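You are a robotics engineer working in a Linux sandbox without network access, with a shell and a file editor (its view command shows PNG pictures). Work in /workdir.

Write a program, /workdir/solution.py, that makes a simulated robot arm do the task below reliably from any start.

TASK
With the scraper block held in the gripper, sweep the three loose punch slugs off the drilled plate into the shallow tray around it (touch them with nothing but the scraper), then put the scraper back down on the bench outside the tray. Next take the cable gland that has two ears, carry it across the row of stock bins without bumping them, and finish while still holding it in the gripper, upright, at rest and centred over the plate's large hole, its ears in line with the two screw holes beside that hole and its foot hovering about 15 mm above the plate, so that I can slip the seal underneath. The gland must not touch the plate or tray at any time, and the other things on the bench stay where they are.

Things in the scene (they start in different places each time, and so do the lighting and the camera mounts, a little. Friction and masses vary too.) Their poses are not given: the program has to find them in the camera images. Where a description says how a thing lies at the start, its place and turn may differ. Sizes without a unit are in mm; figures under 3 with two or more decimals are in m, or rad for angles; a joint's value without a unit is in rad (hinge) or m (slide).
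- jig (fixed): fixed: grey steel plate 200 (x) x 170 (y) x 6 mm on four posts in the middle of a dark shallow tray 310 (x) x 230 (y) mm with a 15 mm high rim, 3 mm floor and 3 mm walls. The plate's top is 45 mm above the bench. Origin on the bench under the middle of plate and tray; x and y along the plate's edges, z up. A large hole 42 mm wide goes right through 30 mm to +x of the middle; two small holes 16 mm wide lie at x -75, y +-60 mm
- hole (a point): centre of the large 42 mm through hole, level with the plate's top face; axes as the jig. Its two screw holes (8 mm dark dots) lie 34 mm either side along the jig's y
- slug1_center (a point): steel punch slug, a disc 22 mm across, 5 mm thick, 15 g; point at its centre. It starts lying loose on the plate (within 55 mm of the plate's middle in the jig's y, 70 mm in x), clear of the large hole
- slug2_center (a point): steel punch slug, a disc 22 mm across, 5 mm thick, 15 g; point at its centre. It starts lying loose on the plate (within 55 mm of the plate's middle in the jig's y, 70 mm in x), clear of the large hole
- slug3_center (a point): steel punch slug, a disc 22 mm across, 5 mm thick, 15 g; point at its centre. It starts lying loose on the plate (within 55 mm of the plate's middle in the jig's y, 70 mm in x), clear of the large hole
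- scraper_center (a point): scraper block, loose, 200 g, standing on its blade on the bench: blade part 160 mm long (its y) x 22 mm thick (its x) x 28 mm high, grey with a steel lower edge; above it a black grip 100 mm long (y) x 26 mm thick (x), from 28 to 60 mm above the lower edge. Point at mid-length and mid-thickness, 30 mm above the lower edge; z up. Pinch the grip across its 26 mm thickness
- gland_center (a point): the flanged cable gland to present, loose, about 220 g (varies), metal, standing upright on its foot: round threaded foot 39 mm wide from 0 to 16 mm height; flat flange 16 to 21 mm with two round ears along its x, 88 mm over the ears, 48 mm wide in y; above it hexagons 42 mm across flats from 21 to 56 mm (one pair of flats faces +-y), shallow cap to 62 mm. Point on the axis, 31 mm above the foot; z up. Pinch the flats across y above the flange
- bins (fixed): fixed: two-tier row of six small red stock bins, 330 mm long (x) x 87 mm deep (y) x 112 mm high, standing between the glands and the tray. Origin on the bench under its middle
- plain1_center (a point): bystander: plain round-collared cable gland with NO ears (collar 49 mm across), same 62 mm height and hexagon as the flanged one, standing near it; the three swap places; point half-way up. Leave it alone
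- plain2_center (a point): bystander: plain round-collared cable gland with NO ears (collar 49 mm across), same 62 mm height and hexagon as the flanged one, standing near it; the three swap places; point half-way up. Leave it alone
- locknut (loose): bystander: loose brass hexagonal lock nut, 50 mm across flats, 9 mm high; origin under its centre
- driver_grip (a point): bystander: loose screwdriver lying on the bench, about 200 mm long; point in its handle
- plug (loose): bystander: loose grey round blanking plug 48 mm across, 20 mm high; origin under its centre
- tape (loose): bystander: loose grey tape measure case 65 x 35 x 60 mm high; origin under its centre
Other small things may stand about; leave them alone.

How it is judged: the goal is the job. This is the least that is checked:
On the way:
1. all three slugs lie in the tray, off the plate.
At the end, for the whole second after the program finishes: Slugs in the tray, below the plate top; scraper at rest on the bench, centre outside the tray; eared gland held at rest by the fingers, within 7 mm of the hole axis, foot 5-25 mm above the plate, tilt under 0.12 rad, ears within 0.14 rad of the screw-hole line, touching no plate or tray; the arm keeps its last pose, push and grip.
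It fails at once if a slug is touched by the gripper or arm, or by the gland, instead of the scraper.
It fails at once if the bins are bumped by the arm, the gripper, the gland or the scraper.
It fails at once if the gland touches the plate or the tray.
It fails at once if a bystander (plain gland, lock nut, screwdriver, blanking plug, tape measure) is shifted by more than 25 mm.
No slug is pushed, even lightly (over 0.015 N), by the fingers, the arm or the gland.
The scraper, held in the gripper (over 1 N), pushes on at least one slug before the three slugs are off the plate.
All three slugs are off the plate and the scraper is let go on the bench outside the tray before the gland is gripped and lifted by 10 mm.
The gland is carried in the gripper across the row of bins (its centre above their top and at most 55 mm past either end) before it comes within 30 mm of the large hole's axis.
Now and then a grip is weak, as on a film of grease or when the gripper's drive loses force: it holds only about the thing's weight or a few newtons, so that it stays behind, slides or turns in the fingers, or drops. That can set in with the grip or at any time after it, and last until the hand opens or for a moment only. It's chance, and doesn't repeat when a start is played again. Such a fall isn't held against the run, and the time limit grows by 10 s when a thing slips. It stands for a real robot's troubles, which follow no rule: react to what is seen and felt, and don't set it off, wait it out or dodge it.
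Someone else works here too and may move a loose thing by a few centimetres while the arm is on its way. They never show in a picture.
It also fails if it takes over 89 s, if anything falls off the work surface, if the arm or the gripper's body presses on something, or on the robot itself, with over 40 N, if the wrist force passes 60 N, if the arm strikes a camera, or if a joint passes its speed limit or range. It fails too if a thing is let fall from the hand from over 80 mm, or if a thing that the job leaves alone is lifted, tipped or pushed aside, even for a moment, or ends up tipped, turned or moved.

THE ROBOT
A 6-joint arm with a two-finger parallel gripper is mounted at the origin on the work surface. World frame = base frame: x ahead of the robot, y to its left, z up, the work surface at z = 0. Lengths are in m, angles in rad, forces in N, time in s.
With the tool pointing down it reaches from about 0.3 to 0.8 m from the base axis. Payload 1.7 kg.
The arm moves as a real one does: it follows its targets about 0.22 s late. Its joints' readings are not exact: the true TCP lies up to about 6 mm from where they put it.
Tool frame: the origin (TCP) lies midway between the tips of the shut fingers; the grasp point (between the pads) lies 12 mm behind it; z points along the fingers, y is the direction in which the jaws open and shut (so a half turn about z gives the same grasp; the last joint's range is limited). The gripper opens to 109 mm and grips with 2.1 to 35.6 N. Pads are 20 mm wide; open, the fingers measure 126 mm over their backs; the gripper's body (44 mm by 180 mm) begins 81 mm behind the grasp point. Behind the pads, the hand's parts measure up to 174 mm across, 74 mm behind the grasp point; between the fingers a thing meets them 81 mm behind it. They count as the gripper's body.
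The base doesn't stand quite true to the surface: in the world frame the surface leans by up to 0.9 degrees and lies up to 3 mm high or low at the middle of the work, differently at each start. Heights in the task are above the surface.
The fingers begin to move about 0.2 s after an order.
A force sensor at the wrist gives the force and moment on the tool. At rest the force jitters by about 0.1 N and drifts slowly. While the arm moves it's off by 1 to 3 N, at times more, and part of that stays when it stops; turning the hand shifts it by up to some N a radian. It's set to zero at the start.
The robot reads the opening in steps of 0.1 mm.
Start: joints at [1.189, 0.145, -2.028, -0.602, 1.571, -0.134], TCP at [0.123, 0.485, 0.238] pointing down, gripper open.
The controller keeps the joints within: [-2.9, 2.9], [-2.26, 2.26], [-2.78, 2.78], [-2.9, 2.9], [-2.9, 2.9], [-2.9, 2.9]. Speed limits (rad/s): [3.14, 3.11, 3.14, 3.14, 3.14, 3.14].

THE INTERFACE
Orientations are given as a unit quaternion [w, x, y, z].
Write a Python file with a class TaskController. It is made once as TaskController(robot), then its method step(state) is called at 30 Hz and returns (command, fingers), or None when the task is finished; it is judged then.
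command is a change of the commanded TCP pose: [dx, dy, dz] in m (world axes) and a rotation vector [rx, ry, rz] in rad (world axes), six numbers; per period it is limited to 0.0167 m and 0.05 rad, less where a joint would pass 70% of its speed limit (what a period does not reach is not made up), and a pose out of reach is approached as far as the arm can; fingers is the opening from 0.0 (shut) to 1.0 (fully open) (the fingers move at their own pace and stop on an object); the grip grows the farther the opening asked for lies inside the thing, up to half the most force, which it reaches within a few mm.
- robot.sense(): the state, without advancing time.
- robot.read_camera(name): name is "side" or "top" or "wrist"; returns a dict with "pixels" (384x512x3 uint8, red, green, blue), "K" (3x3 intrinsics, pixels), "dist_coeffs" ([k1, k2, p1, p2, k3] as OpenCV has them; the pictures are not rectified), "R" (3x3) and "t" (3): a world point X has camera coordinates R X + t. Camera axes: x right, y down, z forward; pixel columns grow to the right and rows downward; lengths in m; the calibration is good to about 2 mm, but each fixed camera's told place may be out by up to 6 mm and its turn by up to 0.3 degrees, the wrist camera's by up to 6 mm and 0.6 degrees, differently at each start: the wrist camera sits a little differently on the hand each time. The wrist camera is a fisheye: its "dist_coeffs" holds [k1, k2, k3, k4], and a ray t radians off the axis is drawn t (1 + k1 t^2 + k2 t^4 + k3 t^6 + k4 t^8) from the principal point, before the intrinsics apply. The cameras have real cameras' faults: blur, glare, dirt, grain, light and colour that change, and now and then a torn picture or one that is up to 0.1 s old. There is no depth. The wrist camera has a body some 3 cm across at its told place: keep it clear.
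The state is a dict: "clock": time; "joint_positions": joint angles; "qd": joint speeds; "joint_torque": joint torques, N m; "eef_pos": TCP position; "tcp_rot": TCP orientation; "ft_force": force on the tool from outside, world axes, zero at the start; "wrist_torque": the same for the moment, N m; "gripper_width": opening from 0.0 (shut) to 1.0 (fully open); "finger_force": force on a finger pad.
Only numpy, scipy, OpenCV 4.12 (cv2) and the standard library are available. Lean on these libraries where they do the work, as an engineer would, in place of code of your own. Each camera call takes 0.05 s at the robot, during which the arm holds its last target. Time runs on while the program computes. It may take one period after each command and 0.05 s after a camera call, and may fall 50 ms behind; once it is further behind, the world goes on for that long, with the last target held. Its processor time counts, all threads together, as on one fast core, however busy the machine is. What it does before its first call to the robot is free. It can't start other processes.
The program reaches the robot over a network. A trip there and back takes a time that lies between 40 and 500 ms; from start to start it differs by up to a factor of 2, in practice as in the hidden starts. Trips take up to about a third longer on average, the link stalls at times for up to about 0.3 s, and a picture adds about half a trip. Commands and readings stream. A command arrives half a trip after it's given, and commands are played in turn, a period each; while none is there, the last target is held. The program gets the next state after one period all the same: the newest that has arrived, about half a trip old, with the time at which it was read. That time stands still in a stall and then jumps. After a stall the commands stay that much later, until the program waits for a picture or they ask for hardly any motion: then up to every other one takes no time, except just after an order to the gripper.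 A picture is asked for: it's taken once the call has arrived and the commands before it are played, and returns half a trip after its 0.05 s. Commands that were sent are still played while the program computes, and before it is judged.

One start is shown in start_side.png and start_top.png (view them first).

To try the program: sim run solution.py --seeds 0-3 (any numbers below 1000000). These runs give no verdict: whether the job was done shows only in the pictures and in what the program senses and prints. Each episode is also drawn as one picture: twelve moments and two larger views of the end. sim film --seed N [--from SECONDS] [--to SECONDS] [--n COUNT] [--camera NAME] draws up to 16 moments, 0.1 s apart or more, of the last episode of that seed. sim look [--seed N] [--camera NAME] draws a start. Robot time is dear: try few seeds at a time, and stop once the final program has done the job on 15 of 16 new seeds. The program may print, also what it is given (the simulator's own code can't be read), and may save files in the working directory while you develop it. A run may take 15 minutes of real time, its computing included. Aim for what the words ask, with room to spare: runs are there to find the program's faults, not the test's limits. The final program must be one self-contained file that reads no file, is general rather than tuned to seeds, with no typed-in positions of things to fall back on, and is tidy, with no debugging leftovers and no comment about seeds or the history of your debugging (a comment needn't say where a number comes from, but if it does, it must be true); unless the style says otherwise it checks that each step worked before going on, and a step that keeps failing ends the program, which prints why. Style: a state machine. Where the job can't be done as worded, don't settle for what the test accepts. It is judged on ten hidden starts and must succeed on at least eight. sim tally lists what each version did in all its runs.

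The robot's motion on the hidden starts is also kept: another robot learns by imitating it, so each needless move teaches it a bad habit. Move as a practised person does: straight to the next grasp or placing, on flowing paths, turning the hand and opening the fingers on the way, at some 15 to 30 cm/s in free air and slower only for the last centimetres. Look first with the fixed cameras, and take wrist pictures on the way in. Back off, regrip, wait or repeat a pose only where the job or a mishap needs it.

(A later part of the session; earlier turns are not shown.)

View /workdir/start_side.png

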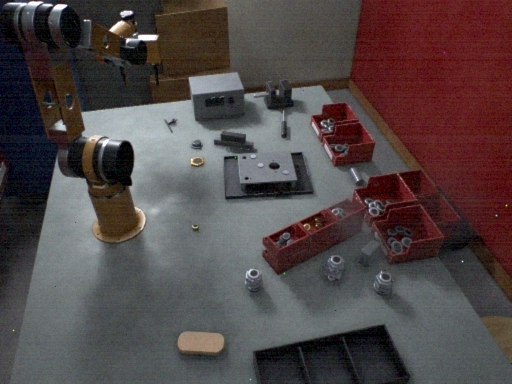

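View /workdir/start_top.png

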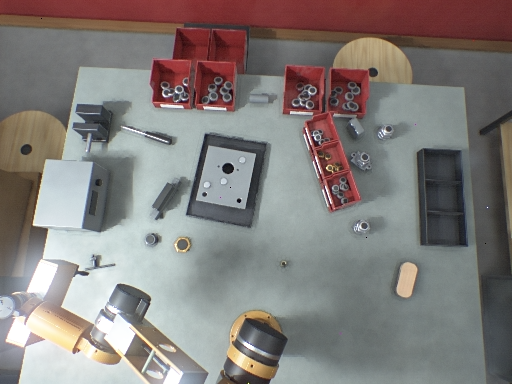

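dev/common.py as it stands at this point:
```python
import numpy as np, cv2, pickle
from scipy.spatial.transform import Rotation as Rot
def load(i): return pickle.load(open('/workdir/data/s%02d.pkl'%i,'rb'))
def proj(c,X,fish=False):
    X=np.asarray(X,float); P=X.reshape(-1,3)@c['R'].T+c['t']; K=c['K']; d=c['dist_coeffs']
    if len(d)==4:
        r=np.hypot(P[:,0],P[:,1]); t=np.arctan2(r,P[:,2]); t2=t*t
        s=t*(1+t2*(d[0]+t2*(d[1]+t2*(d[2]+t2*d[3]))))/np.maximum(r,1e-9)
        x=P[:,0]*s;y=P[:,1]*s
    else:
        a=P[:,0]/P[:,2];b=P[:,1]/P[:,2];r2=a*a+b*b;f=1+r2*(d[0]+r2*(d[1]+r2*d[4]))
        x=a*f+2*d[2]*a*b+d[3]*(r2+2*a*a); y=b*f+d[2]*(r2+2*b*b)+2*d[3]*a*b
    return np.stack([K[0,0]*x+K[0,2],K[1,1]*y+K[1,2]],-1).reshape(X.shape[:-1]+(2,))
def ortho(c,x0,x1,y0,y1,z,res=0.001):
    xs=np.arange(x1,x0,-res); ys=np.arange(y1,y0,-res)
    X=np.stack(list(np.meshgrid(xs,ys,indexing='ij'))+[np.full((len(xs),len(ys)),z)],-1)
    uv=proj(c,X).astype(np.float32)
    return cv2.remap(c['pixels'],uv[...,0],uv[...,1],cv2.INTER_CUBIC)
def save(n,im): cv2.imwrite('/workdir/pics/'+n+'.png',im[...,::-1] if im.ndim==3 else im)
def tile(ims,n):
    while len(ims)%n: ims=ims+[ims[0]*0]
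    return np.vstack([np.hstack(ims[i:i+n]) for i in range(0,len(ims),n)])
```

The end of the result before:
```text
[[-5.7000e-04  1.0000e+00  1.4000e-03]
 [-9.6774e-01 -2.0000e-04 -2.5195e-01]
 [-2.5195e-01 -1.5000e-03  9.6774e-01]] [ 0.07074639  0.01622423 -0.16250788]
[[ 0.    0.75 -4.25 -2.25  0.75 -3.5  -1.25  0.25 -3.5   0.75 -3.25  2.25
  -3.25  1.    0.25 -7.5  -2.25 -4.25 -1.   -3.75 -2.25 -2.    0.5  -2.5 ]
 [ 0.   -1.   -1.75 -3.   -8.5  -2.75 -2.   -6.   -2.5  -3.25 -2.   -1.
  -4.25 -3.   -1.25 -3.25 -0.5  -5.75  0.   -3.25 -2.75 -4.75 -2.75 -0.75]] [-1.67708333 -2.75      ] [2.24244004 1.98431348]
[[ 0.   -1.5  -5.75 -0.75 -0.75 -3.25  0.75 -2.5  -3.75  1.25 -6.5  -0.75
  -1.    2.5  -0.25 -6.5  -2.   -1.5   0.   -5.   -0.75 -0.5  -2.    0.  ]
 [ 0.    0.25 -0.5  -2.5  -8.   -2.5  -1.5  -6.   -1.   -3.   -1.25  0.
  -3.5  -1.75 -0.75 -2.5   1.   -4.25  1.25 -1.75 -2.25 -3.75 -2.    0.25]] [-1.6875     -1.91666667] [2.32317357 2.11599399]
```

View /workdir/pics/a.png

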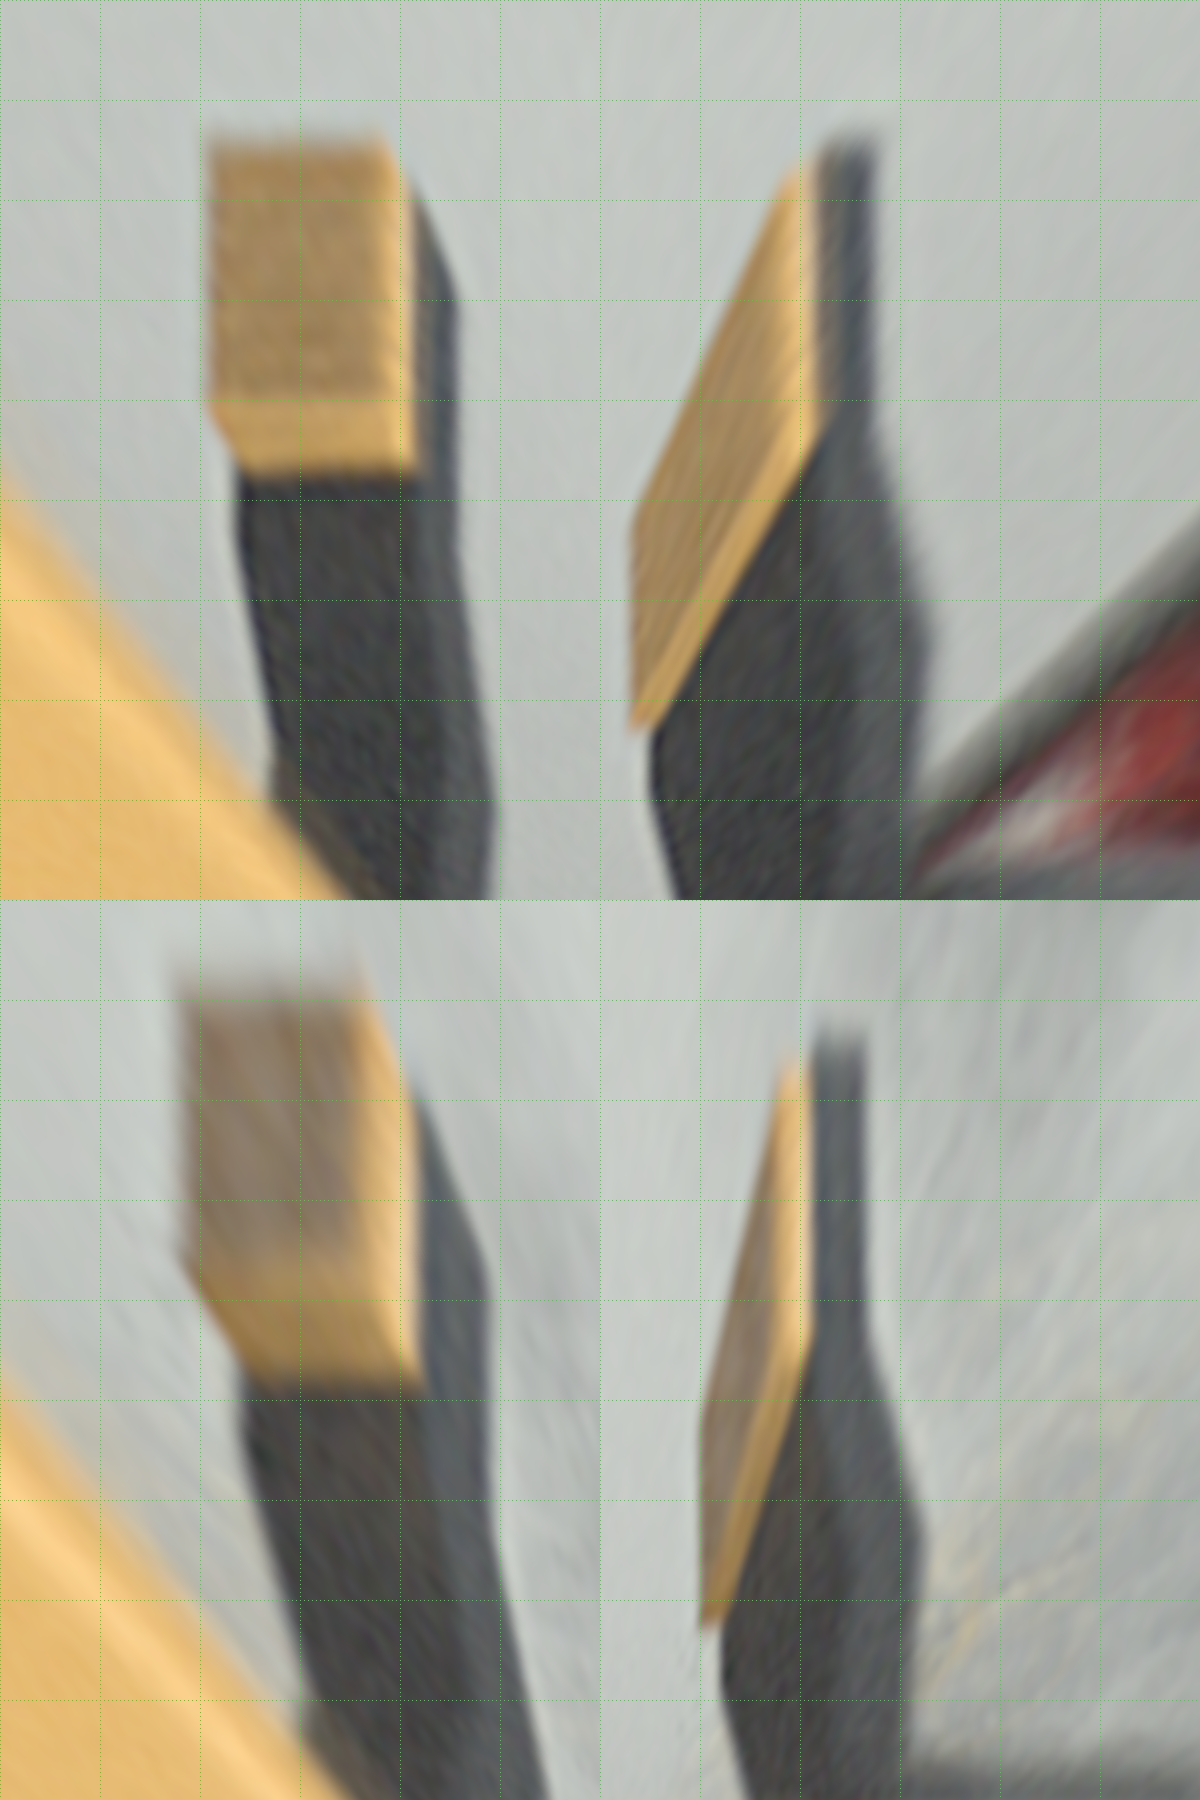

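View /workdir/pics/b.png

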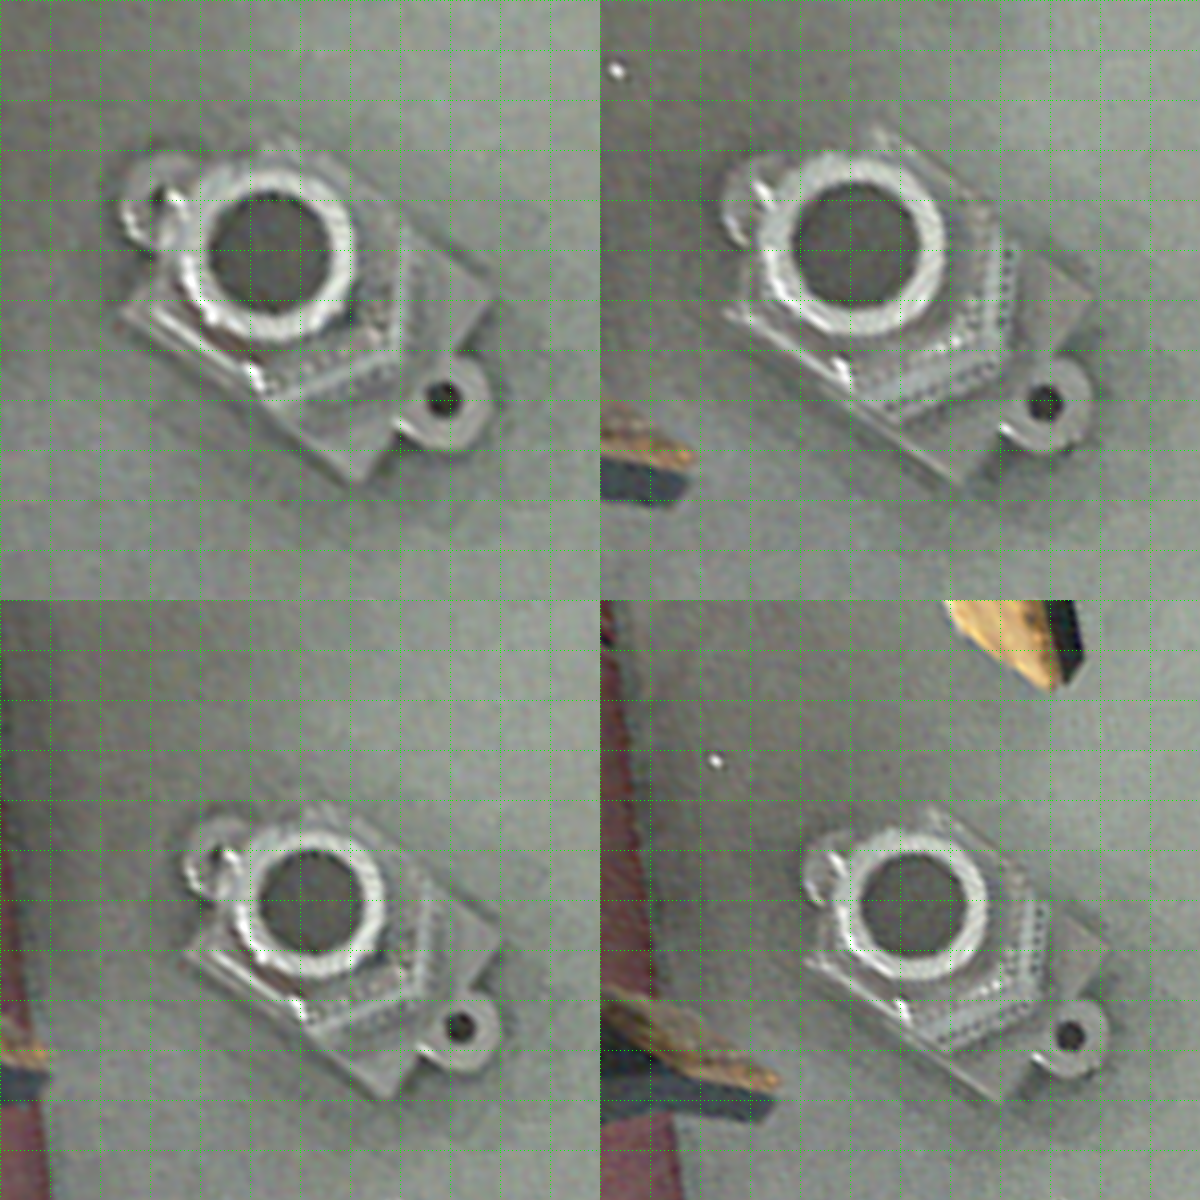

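```bash
cd /workdir/dev; cat > vis.py <<'E'
"""Sweep the slugs off the plate with the scraper, then present the eared gland over the hole.

Things are found by fitting edge models of them to the pictures: roughly with the fixed
cameras, exactly with the wrist camera, whose mount is measured from the finger pads it sees.
TaskController is a state machine; each state is a generator that yields one command per
period and returns the next state.
"""
import enum
from collections import namedtuple
from functools import cached_property

import cv2
import numpy as np
from scipy.interpolate import BSpline
from scipy.spatial.transform import Rotation

cv2.setNumThreads(1)

MM = 1e-3
DT = 1 / 30
UP = np.array([0.0, 0.0, 1.0])

# Sizes of the things and of the hand, in m.
PLATE_TOP = 0.045
PLATE_HALF = np.array([0.100, 0.085])
TRAY_HALF = np.array([0.155, 0.115])
HOLE = np.array([0.030, 0.0, PLATE_TOP])
BINS_HALF = np.array([0.165, 0.0435])
BINS_TOP = 0.112
SLUG_RADIUS = 0.011
STROKE = 0.109


# ---------------------------------------------------------------- geometry

def wrap(angle, period=2 * np.pi):
    return (angle + period / 2) % period - period / 2


def heading(angle):
    return np.array([np.cos(angle), np.sin(angle), 0.0])


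class Pose:
    """A rigid transform; calling it maps points."""

    def __init__(self, p=(0.0, 0.0, 0.0), R=np.eye(3)):
        self.p, self.R = np.array(p, float), R

    @staticmethod
    def upright(p, yaw):
        c, s = np.cos(yaw), np.sin(yaw)
        return Pose(p, np.array([[c, -s, 0], [s, c, 0], [0, 0, 1.0]]))

    @staticmethod
    def hand(p, yaw):
        """The tool pointing down, its x axis at the given yaw."""
        return Pose(p, Pose.upright(p, yaw).R * [1, -1, -1])

    def __call__(self, points):
        return np.asarray(points) @ self.R.T + self.p

    def __mul__(self, other):
        return Pose(self(other.p), self.R @ other.R)

    @property
    def inv(self):
        return Pose(-self.R.T @ self.p, self.R.T)

    @property
    def yaw(self):
        return np.arctan2(self.R[1, 0], self.R[0, 0])

    @property
    def tilt(self):
        return np.arccos(min(1.0, abs(self.R[2, 2])))


# ---------------------------------------------------------------- edge models (sizes in mm)

def rectangle(hx, hy, cx=0.0, cy=0.0):
    return np.array([[hx, -hy], [hx, hy], [-hx, hy], [-hx, -hy]], float) + [cx, cy]


def polygon(radius, corners, cx=0.0, cy=0.0):
    a = np.arange(corners) * 2 * np.pi / corners
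    return radius * np.c_[np.cos(a), np.sin(a)] + [cx, cy]


class Model:
    """Points on a thing's edges, with the solids that can hide them.

    An edge's sign is +1 where the picture is brighter outside the outline than inside it,
    -1 where it is darker, and 0 where it can be either.
    """

    def __init__(self, channel="grey"):
        self.channel = channel
        self.edges = np.zeros((0, 8))
        self.solids = []

    points = property(lambda self: self.edges[:, :3])
    tangents = property(lambda self: self.edges[:, 3:6])
    signs = property(lambda self: self.edges[:, 6])
    weights = property(lambda self: self.edges[:, 7])

    def line(self, a, b, step, sign=0, weight=1.0):
        a, b = np.array(a, float), np.array(b, float)
        length = np.linalg.norm(b - a)
        n = max(1, round(length / step))
        rows = [[*(a + (b - a) * (i + 0.5) / n) * MM, *(b - a) / length, sign, weight]
                for i in range(n)]
        self.edges = np.vstack([self.edges, rows])
        return self

    def outline(self, corners, z, step=1e3, sign=0, weight=1.0):
        for a, b in zip(corners, np.roll(corners, -1, 0)):
            self.line([*a, z], [*b, z], step, sign, weight)
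        return self

    def solid(self, corners, z0, z1):
        along = np.roll(corners, -1, 0) - corners
        normals = along[:, ::-1] * [1, -1] / np.linalg.norm(along, axis=1)[:, None]
        offsets = np.r_[(normals * corners).sum(1), z1, -z0] - 0.3
        self.solids.append((np.vstack([np.c_[normals, 0 * normals[:, 0]], UP, -UP]), offsets * MM))
        return self

    def box(self, corners, z0, z1, step, weight=1.0):
        self.solid(corners, z0, z1).outline(corners, z1, step, 0, weight)
        self.outline(corners, z0, step, 0, weight / 2)
        for corner in corners:
            self.line([*corner, z0], [*corner, z1], step, 0, weight / 2)
        return self

    def visible(self, eye):
        """Which edge points can be seen from eye (in the model's frame)."""
        seen = np.ones(len(self.edges), bool)
        rays = eye - self.points
        for normals, offsets in self.solids:
            rate = rays @ normals.T + 1e-12
            reach = (offsets - self.points @ normals.T) / rate
            enter = np.where(rate < 0, reach, 0).max(1)
            seen &= enter >= np.where(rate > 0, reach, 1).min(1)
        return seen


def jig_model():
    m = Model().solid(rectangle(100, 85), 39, 45).outline(rectangle(100, 85), 45, 12, -1)
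    m.outline(rectangle(155, 115), 15, 30, 1, 0.5).outline(polygon(21, 20, 30), 45, sign=1)
    for side in (-1, 1):
        m.outline(polygon(8.3, 8, -75, 60 * side), 45, sign=1)
        m.outline(polygon(4.4, 6, 30, 34 * side), 45, sign=1, weight=0.7)
    return m


def scraper_model():
    m = Model().box(rectangle(13, 50), 28, 60, 7).solid(rectangle(11, 80), 0, 28)
    m.outline(rectangle(11, 80), 0, 7, 0, 0.5)
    for end in (-1, 1):
        m.line([-11, 80 * end, 28], [11, 80 * end, 28], 4)
        for side in (-11, 11):
            m.line([side, 51 * end, 28], [side, 80 * end, 28], 5)
            m.line([side, 80 * end, 0], [side, 80 * end, 28], 7, 0, 0.5)
    return m


def cap_model():
    """The bright ring round a dark bore that tops every gland."""
    return (Model().outline(polygon(10.5, 16), 62, sign=1)
            .outline(polygon(15.2, 16), 62, sign=-1, weight=0.6))


def flange_model(m):
    """Adds to m what only the eared gland has."""
    m.solid(polygon(24.2, 6), 21, 56).solid(polygon(16, 8), 56, 62)
    for end in (-1, 1):
        m.outline(polygon(3.8, 8, 34 * end), 21, sign=1)
        arc = [[end * (34 + 10 * np.cos(a)), 10 * np.sin(a), 21] for a in np.linspace(-1.9, 1.9, 11)]
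        for a, b in zip(arc, arc[1:]):
            m.line(a, b, 10)
        for side in (-1, 1):
            m.line([28.5 * end, 10 * side, 21], [28.5 * end, 23 * side, 21], 4)
            m.line([28.5 * end, 23 * side, 21], [12 * end, 23 * side, 21], 4)
    return m


def bins_model():
    """The row's red outline; its open, lower front faces +y."""
    m = Model("red").solid(rectangle(165, 43.5), 0, 25).solid(rectangle(165, 30, 0, -13.5), 0, 112)
    m.outline(rectangle(165, 43.5), 0, 12, -1)
    m.line([-165, -43.5, 112], [165, -43.5, 112], 12, -1)
    m.line([-165, 43.5, 112], [-165, -43.5, 112], 12, -1)
    return m.line([165, -43.5, 112], [165, 43.5, 112], 12, -1)


def pads_model(opening):
    """The outlines of the amber finger pads as the wrist camera sees them, in the tool frame."""
    m = Model("amber")
    for side in (-1, 1):
        face, back = side * opening / 2 / MM, side * (opening / 2 / MM + 3)
        ring = [[-9, face, -1.5], [9, face, -1.5], [9, back, -1.5], [9, back, -28],
                [-9, back, -28], [-9, face, -28]][::side]
        for a, b in zip(ring, ring[1:] + ring[:1]):
            m.line(a, b, 2, -1)
    return m


JIG = jig_model()
SCRAPER = scraper_model()
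CAP = cap_model()
FLANGE = flange_model(Model())
GLAND = flange_model(cap_model()).outline(polygon(24.2, 6), 55, 8, 0, 0.4)
BINS = bins_model()
BIG_HOLE = Model().outline(polygon(21, 16), 45, sign=1)
SLUG = Model().outline(polygon(11.1, 16), 49)


# ---------------------------------------------------------------- pictures

class View:
    """One picture and the pose of the camera that took it."""

    def __init__(self, shot):
        self.pixels, self.K, self.dist = shot["pixels"], shot["K"], shot["dist_coeffs"]
        self.pose = Pose(shot["t"], shot["R"]).inv
        self.mask = np.ones(self.pixels.shape[:2], np.float32)
        self.channels = {}

    def project(self, points):
        """Pixels of world points (cv2's projections also work out Jacobians, and are too slow)."""
        x, y, z = np.moveaxis((points - self.pose.p) @ self.pose.R, -1, 0)
        if len(self.dist) == 4:
            r = np.hypot(x, y) + 1e-9
            t = np.arctan2(r, z)
            scale = t * np.polyval([*self.dist[::-1], 1], t * t) / r
            u, v = x * scale, y * scale
        else:
            k1, k2, p1, p2, k3 = self.dist
            x, y = x / z, y / z
            r2 = np.minimum(x * x + y * y, 1.5)
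            scale = 1 + r2 * (k1 + r2 * (k2 + r2 * k3))
            u = x * scale + 2 * p1 * x * y + p2 * (r2 + 2 * x * x)
            v = y * scale + 2 * p2 * x * y + p1 * (r2 + 2 * y * y)
        return np.stack([self.K[0, 0] * u + self.K[0, 2], self.K[1, 1] * v + self.K[1, 2]], -1)

    def hide_hand(self, hand, opening):
        """Masks the fingers and the gripper's body in a wrist picture."""
        for side in (-1, 1):
            rungs = [[[x, side * (opening / 2 + y * MM), z * MM] for x in (-0.011, 0.011) for y in ys]
                     for z, ys in ((0, (-1, 10)), (-28, (-1, 10)), (-52, (3, 18)), (-85, (3, 34)))]
            for a, b in zip(rungs, rungs[1:]):
                hull = cv2.convexHull(np.int32(self.project(hand(a + b)).round()))
                cv2.fillConvexPoly(self.mask, hull, 0)
        edge = self.project(hand([[0.026, y, -0.1] for y in np.linspace(-0.1, 0.1, 9)]))
        height, width = self.mask.shape
        below = [[width, edge[-1, 1]], [width, height], [0, height], [0, edge[0, 1]]]
        cv2.fillPoly(self.mask, [np.int32(np.vstack([edge, below]))], 0)

    @cached_property
    def rgb(self):
        return cv2.split(cv2.GaussianBlur(self.pixels.astype(np.float32), (5, 5), 0.65))

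    def channel(self, name):
        """A channel's image, its gradients, and the gradient that stands out from the grain."""
        if name not in self.channels:
            r, g, b = self.rgb
            total = r + g + b + 40
            if name == "grey":
                image, least = np.log(total), 0.012
            else:
                image, least = (r - (g if name == "red" else b)) / total, 0.015
            grad = cv2.merge([cv2.Scharr(image, -1, *d, scale=1 / 32) for d in ((1, 0), (0, 1))])
            grain = np.median(np.abs(grad[70:260:3, 110:400:3]))
            self.channels[name] = image, grad * self.mask[..., None], max(least, 4 * grain)
        return self.channels[name]


def sample(image, pixels):
    return cv2.remap(image, pixels.astype(np.float32), None, cv2.INTER_LINEAR)


def edge_match(across, along, signs, floor):
    """Near 1 for a clear edge of the expected direction and sign, 0 on average in clutter."""
    wanted = np.where(signs == 0, across * across - along * along, across * np.abs(across))
    return wanted / (across * across + along * along + floor * floor)


class Search:
    """Scores a model standing at height z for a grid of places and turns, in one picture."""

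    DIRECTIONS = 24

    def __init__(self, view, model, centre, half, cell, yaws=(0.0,)):
        self.centre, self.cell, self.yaws = np.array(centre, float), cell, np.array(yaws)
        self.half = np.ceil(np.broadcast_to(half, 2) / cell).astype(int)
        self.view, self.channel = view, model.channel
        self.margin = int(np.linalg.norm(model.points[:, :2], axis=1).max() / cell) + 2
        self.levels, self.responses = {}, {}
        nx, ny = 2 * self.half + 1
        self.scores = np.zeros((len(yaws), nx, ny), np.float32)
        for scores, yaw in zip(self.scores, yaws):
            pose = Pose.upright(centre, yaw)
            edges = model.edges[model.visible(pose.inv(view.pose.p)) & (model.tangents[:, 2] == 0)]
            cells = np.rint(edges[:, :3] @ pose.R[:2].T / cell).astype(int) + self.margin
            normal = np.arctan2(-edges[:, 3], edges[:, 4]) + yaw + np.pi * (edges[:, 6] < 0)
            bins = np.rint(normal / (2 * np.pi) * self.DIRECTIONS).astype(int)
            bins %= np.where(edges[:, 6] == 0, self.DIRECTIONS // 2, self.DIRECTIONS)
            for (i, j), k, (z, sign, weight) in zip(cells.tolist(), bins.tolist(),
                                                    edges[:, [2, 6, 7]].round(4).tolist()):
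                response = self.response(z, k, abs(sign))[i:i + nx, j:j + ny]
                cv2.scaleAdd(response, weight, scores, scores)
            scores /= edges[:, 7].sum()

    def response(self, z, direction, signed):
        """How well the picture, laid onto the plane at height z, shows edges of one direction."""
        if z not in self.levels:
            reach = self.half + self.margin
            grid = np.mgrid[-reach[0]:reach[0] + 1, -reach[1]:reach[1] + 1, :1][..., 0]
            pixels = self.view.project(np.moveaxis(grid, 0, -1) * self.cell + self.centre + z * UP)
            _, grad, floor = self.view.channel(self.channel)
            grad = sample(grad, pixels)
            size = cv2.magnitude(grad[..., 0], grad[..., 1])
            gx, gy = (np.einsum("ijk,ijk->ij", grad, d.astype(np.float32))
                      for d in np.gradient(pixels, axis=(0, 1)))
            scale = size / np.sqrt(size * size + np.float32(floor) ** 2) / (cv2.magnitude(gx, gy) + 1e-9)
            self.levels[z] = gx * scale, gy * scale
        key = z, direction, signed
        if key not in self.responses:
            gx, gy = self.levels[z]
            c, s, _ = heading(2 * np.pi * direction / self.DIRECTIONS).tolist()
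            across, along = c * gx + s * gy, c * gy - s * gx
            self.responses[key] = across * np.abs(across) if signed else across ** 2 - along ** 2
        return self.responses[key]

    def add(self, other, slack):
        """Adds the same search in another picture, whose places may be out by slack."""
        kernel = np.ones([2 * round(slack / self.cell) + 1] * 2, np.uint8)
        for scores, more in zip(self.scores, other.scores):
            scores += cv2.dilate(more, kernel)
        return self

    def best(self, count=1, apart=0.02):
        """The best (score, pose) pairs at separate places."""
        top, found = self.scores.max(0), []
        for _ in range(count):
            i, j = np.unravel_index(top.argmax(), top.shape)
            place = self.centre + self.cell * np.array([i - self.half[0], j - self.half[1], 0])
            found.append((top[i, j], Pose.upright(place, self.yaws[self.scores[:, i, j].argmax()])))
            cv2.circle(top, (int(j), int(i)), round(apart / self.cell), -9, -1)
        return found


def turns(step, span=np.pi, middle=0.0):
    return middle + np.arange(-span / 2, span / 2, step)


def edge_profiles(view, model, pose, offsets):
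    """The gradients across and along the visible edges, at offsets (pixels) across them."""
    edges = model.edges[model.visible(pose.inv(view.pose.p))]
    points = pose(edges[:, :3])
    pixels = view.project(points)
    shown = sample(view.mask, pixels[None])[0] > 0.5
    edges, points, pixels = edges[shown], points[shown], pixels[shown]
    if not len(edges):
        return None
    slopes = (view.project(points[:, None] + np.eye(3) * 1e-5) - pixels[:, None]) / 1e-5
    tangents = np.einsum("nk,nkc->nc", edges[:, 3:6] @ pose.R.T, slopes)
    tangents /= np.linalg.norm(tangents, axis=1)[:, None] + 1e-9
    normals = tangents[:, ::-1] * [-1, 1]
    grad = sample(view.channel(model.channel)[1], pixels[:, None] + offsets[:, None] * normals[:, None])
    across = np.einsum("nkc,nc->nk", grad, normals) * np.where(edges[:, 6:7] < 0, -1, 1)
    along = np.einsum("nkc,nc->nk", grad, tangents)
    pull = np.einsum("nkc,nc->nk", slopes, normals)
    return edges, across, along, np.c_[pull, np.cross(points - pose.p, pull)]


def support(view, model, pose):
    """How much of the model's edges the picture shows at this pose, up to 1."""
    profiles = edge_profiles(view, model, pose, np.array([-0.5, 0.0, 0.5]))
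    if profiles is None:
        return 0.0
    edges, across, along, _ = profiles
    match = edge_match(across, along, edges[:, 6:7], view.channel(model.channel)[2]).max(1)
    return match @ edges[:, 7] / max(edges[:, 7].sum(), 0.4 * model.weights.sum())


def refine(view, model, pose, spread, reach=3.0):
    """Fits the pose to the edges within reach (pixels); spread is the prior's six deviations."""
    prior = 1 / np.maximum(spread, 1e-6) ** 2
    moved = np.zeros(6)
    offsets = np.arange(-2 * reach - 1, 2 * reach + 1.1, 0.5)
    for widths in (np.geomspace(reach, 1.0, 8), np.geomspace(1.0, 0.6, 5)):
        profiles = edge_profiles(view, model, pose, offsets)
        if profiles is None:
            break
        edges, across, along, jacobian = profiles
        size = np.abs(across)
        left, mid, right = size[:, :-2], size[:, 1:-1], size[:, 2:]
        places = offsets[1:-1] + 0.25 * (left - right) / np.minimum(left - 2 * mid + right, -1e-9)
        match = edge_match(across, along, edges[:, 6:7], view.channel(model.channel)[2])[:, 1:-1]
        match = np.maximum(match, 0) ** 2 * ((mid > left) & (mid >= right))
        step = np.zeros(6)
        for width in widths:
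            share = match * np.exp(-0.5 * ((places - (jacobian @ step)[:, None]) / width) ** 2)
            share *= edges[:, 7:8] / (share.sum(1, keepdims=True) + 0.15) / width ** 2
            step = np.linalg.solve(jacobian.T * share.sum(1) @ jacobian + np.diag(prior),
                                   jacobian.T @ (share * places).sum(1) - prior * moved)
        moved += step
        pose = Pose(pose.p + step[:3], Rotation.from_rotvec(step[3:]).as_matrix() @ pose.R)
    return pose


FLAT = np.array([0.01, 0.01, 0, 0, 0, 0.2])
STANDING = np.array([0.01, 0.01, 0.004, 0, 0, 0.2])
Found = namedtuple("Found", "score pose")


def best_fit(view, model, guesses, spread):
    fits = [refine(view, model, pose, spread, 2.0) for _, pose in guesses]
    return max((Found(support(view, model, pose), pose) for pose in fits), key=lambda f: f.score)


def find_near(view, model, guess, half, span, spread, cell=2 * MM, count=2):
    """The best fit within half of the guess's place and span / 2 of its turn."""
    step = 1.3 * cell / np.linalg.norm(model.points[:, :2], axis=1).max()
    search = Search(view, model, guess.p, half, cell, turns(step, span, guess.yaw))
    return best_fit(view, model, search.best(count, 3 * cell), spread)


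REACH_MIDDLE = np.array([0.52, 0.0, 0.0])
REACH_HALF = np.array([0.28, 0.60])


def find_jig(top):
    fits = []
    for _, hole in Search(top, BIG_HOLE, REACH_MIDDLE, REACH_HALF, 4 * MM).best(3):
        poses = [Pose.upright(hole.p - HOLE[0] * heading(a), a) for a in turns(0.06, 2 * np.pi)]
        fits.append(max(((support(top, JIG, pose), pose) for pose in poses), key=lambda f: f[0]))
        if fits[-1][0] > 0.55:
            break
    return best_fit(top, JIG, fits, FLAT)


def find_bins(top, side, jig):
    """The row stands alongside the tray, on either side of it."""
    fits = []
    for way in (0.0, np.pi):
        middle = jig.p - 0.29 * heading(way + np.pi / 2)
        search = Search(top, BINS, middle, 0.2, 6 * MM, turns(0.05, 1.3, way))
        fits += search.best(2)
    return best_fit(top, BINS, fits, FLAT)


def find_scraper(top, side, centre, half):
    yaws = turns(0.075)
    search = Search(top, SCRAPER, centre, half, 3.5 * MM, yaws)
    search.add(Search(side, SCRAPER, centre, half, 3.5 * MM, yaws), 7 * MM)
    return best_fit(top, SCRAPER, search.best(2, 8 * MM), FLAT)


def find_glands(views, centre, half, cell=2.5 * MM):
    """The three likeliest glands, the eared one first."""
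    search = Search(views[0], CAP, centre, half, cell)
    for view in views[1:]:
        search.add(Search(view, CAP, centre, half, cell), 9 * MM)
    glands = []
    for score, cap in search.best(5, 0.04):
        ears = Search(views[0], FLANGE, cap.p, 5 * MM, 1.7 * MM, turns(0.1))
        for view in views[1:]:
            ears.add(Search(view, FLANGE, cap.p, 12 * MM, 1.7 * MM, turns(0.1)), 5 * MM)
        glands.append((score, *ears.best()[0]))
    return glands
E
cat > t1.py <<'E'
from common import *
from vis import *
import time,sys
def draw(im,v,m,pose,f,col=(0,255,0),o=(0,0)):
    for u in v.project(pose(m.points[m.visible(pose.inv(v.pose.p))])):
        cv2.circle(im,tuple(np.int32((u-o+.5)*f-.5)),1,col,-1)
if __name__=='__main__':
  out=[]
  for i in range(24):
    d=load(i); top,side=View(d['top']),View(d['side'])
    t=[time.process_time()]
    j=find_jig(top); t.append(time.process_time())
    b=find_bins(top,side,j.pose); t.append(time.process_time())
    s=find_scraper(top,side,[.52,.34,0],[.26,.2]); t.append(time.process_time())
    g=Search(top,CAP,[.52,-.4,0],[.28,.22],.0025).add(Search(side,CAP,[.52,-.4,0],[.28,.22],.0025),.009).best(5,.04); t.append(time.process_time())
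    print(i,'%.2f %.2f %.2f'%(j.score,b.score,s.score),[round(float(a),2) for a,_ in g],np.diff(t).round(3),j.pose.p.round(3),round(j.pose.yaw,2),b.pose.p.round(3),round(b.pose.yaw,2),s.pose.p.round(3))
    im=cv2.resize(top.pixels[90:270,110:420],None,fx=2,fy=2,interpolation=cv2.INTER_CUBIC)
    for m,p in [(JIG,j.pose),(BINS,b.pose),(SCRAPER,s.pose)]+[(CAP,x[1]) for x in g[:3]]: draw(im,top,m,p,2,o=(110,90))
    out.append(im)
  save('a',tile(out[:12],3));save('b',tile(out[12:],3))
E
python3 t1.py
```

View /workdir/pics/a.png

```text
0 0.98 0.76 0.65 [1.6, 1.55, 1.46, 1.01, 0.97] [0.043 0.03  0.08  0.007] [ 0.538 -0.037  0.   ] -0.27 [ 0.595 -0.289  0.   ] 0.11 [ 0.602  0.37  -0.   ]
1 0.97 0.84 0.48 [1.54, 1.52, 1.33, 0.83, 0.82] [0.035 0.028 0.077 0.007] [ 0.543 -0.023  0.   ] -0.23 [ 0.491 -0.24   0.   ] -0.43 [ 0.458  0.408 -0.   ]
2 0.94 0.81 0.64 [1.42, 1.13, 1.12, 1.0, 0.99] [0.036 0.029 0.073 0.006] [ 0.58   0.042 -0.   ] 0.25 [ 0.56  -0.244 -0.   ] -0.33 [ 0.338  0.298 -0.   ]
3 0.99 0.72 0.57 [1.54, 1.44, 1.14, 1.0, 0.87] [0.035 0.029 0.075 0.007] [ 0.58  -0.033  0.   ] 0.04 [ 0.586 -0.262  0.   ] 0.23 [ 0.534  0.265 -0.   ]
4 0.98 0.77 0.57 [1.64, 1.54, 1.31, 1.04, 1.02] [0.037 0.028 0.077 0.007] [0.554 0.204 0.   ] -0.13 [ 0.537 -0.289  0.   ] -0.0 [ 0.398  0.184 -0.   ]
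5 0.99 0.79 0.59 [1.53, 1.41, 1.36, 0.85, 0.82] [0.037 0.029 0.072 0.007] [0.543 0.066 0.   ] -0.15 [ 0.589 -0.184  0.   ] -0.23 [ 0.605  0.355 -0.   ]
6 0.97 0.75 0.59 [1.36, 1.19, 1.09, 0.82, 0.78] [0.035 0.028 0.07  0.007] [ 0.483 -0.007  0.   ] -0.07 [ 0.414 -0.252  0.   ] -0.22 [ 0.509  0.302 -0.   ]
7 0.99 0.82 0.71 [1.56, 1.42, 1.18, 0.98, 0.83] [0.035 0.027 0.071 0.007] [0.549 0.034 0.   ] -0.24 [ 0.435 -0.184 -0.   ] -0.41 [ 0.598  0.294 -0.   ]
8 0.99 0.80 0.54 [1.52, 1.35, 1.31, 1.08, 0.89] [0.036 0.028 0.072 0.007] [0.464 0.142 0.   ] 0.16 [ 0.492 -0.223  0.   ] -0.08 [ 0.347  0.405 -0.   ]
9 0.96 0.66 0.51 [1.59, 1.52, 1.46, 1.05, 1.01] [0.037 0.027 0.074 0.007] [0.52  0.104 0.   ] 0.15 [ 0.572 -0.16   0.   ] 0.17 [ 0.487  0.335 -0.   ]
10 0.99 0.83 0.51 [1.55, 1.38, 1.35, 0.85, 0.78] [0.034 0.026 0.074 0.007] [0.573 0.097 0.   ] -0.2 [ 0.499 -0.181 -0.   ] -0.2 [ 0.69   0.366 -0.   ]
11 0.98 0.73 0.47 [1.68, 1.44, 1.38, 0.91, 0.77] [0.035 0.027 0.071 0.007] [0.435 0.152 0.   ] -0.26 [ 0.471 -0.242 -0.   ] -0.44 [0.441 0.424 0.   ]
12 0.98 0.86 0.70 [1.37, 1.36, 1.35, 0.85, 0.76] [0.037 0.028 0.073 0.008] [0.509 0.218 0.   ] -0.18 [ 0.438 -0.079  0.   ] -0.1 [ 0.55  0.42 -0.  ]
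13 0.95 0.83 0.53 [1.62, 1.61, 1.28, 1.05, 0.97] [0.037 0.029 0.074 0.007] [ 0.57  -0.011  0.   ] -0.14 [ 0.487 -0.237  0.   ] -0.46 [0.46  0.433 0.   ]
14 0.97 0.77 0.53 [1.4, 1.4, 1.06, 0.86, 0.68] [0.036 0.028 0.074 0.007] [0.534 0.054 0.   ] 0.2 [ 0.489 -0.165  0.   ] -0.02 [ 0.784  0.331 -0.   ]
15 0.95 0.75 0.63 [1.62, 1.41, 1.26, 0.99, 0.66] [0.036 0.029 0.071 0.006] [0.535 0.19  0.   ] -0.25 [ 0.57 -0.09  0.  ] 0.11 [0.53  0.437 0.   ]
16 0.97 0.80 0.56 [1.53, 1.4, 1.15, 0.78, 0.71] [0.035 0.027 0.069 0.008] [0.494 0.049 0.   ] -0.09 [ 0.42 -0.19  0.  ] -0.0 [ 0.463  0.385 -0.   ]
17 0.99 0.76 0.71 [1.51, 1.17, 1.08, 0.98, 0.96] [0.035 0.028 0.071 0.008] [0.536 0.053 0.   ] -0.08 [ 0.466 -0.154  0.   ] 0.06 [0.369 0.315 0.   ]
18 0.98 0.81 0.59 [1.74, 1.58, 1.46, 0.93, 0.86] [0.035 0.027 0.074 0.007] [0.528 0.057 0.   ] -0.24 [ 0.574 -0.26  -0.   ] -0.3 [ 0.561  0.418 -0.   ]
19 0.99 0.79 0.71 [1.66, 1.35, 1.32, 1.05, 0.99] [0.036 0.027 0.07  0.006] [0.568 0.121 0.   ] -0.24 [ 0.388 -0.3    0.   ] -0.21 [ 0.375  0.406 -0.   ]
20 0.98 0.76 0.51 [1.47, 1.35, 1.34, 0.97, 0.76] [0.035 0.027 0.072 0.007] [0.517 0.081 0.   ] 0.02 [ 0.598 -0.17   0.   ] -0.11 [ 0.429  0.333 -0.   ]
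21 0.99 0.80 0.77 [1.59, 1.47, 1.07, 0.92, 0.87] [0.036 0.029 0.075 0.008] [ 0.468 -0.031  0.   ] -0.23 [ 0.547 -0.296  0.   ] -0.43 [ 0.527  0.269 -0.   ]
22 0.98 0.87 0.58 [1.23, 1.17, 1.12, 0.95, 0.79] [0.038 0.029 0.076 0.007] [0.559 0.122 0.   ] 0.08 [ 0.537 -0.123  0.   ] -0.02 [ 0.472  0.341 -0.   ]
23 0.99 0.85 0.67 [1.53, 1.29, 1.23, 1.01, 0.94] [0.038 0.029 0.075 0.007] [0.538 0.018 0.   ] -0.22 [ 0.557 -0.197  0.   ] -0.25 [ 0.402  0.428 -0.   ]
```

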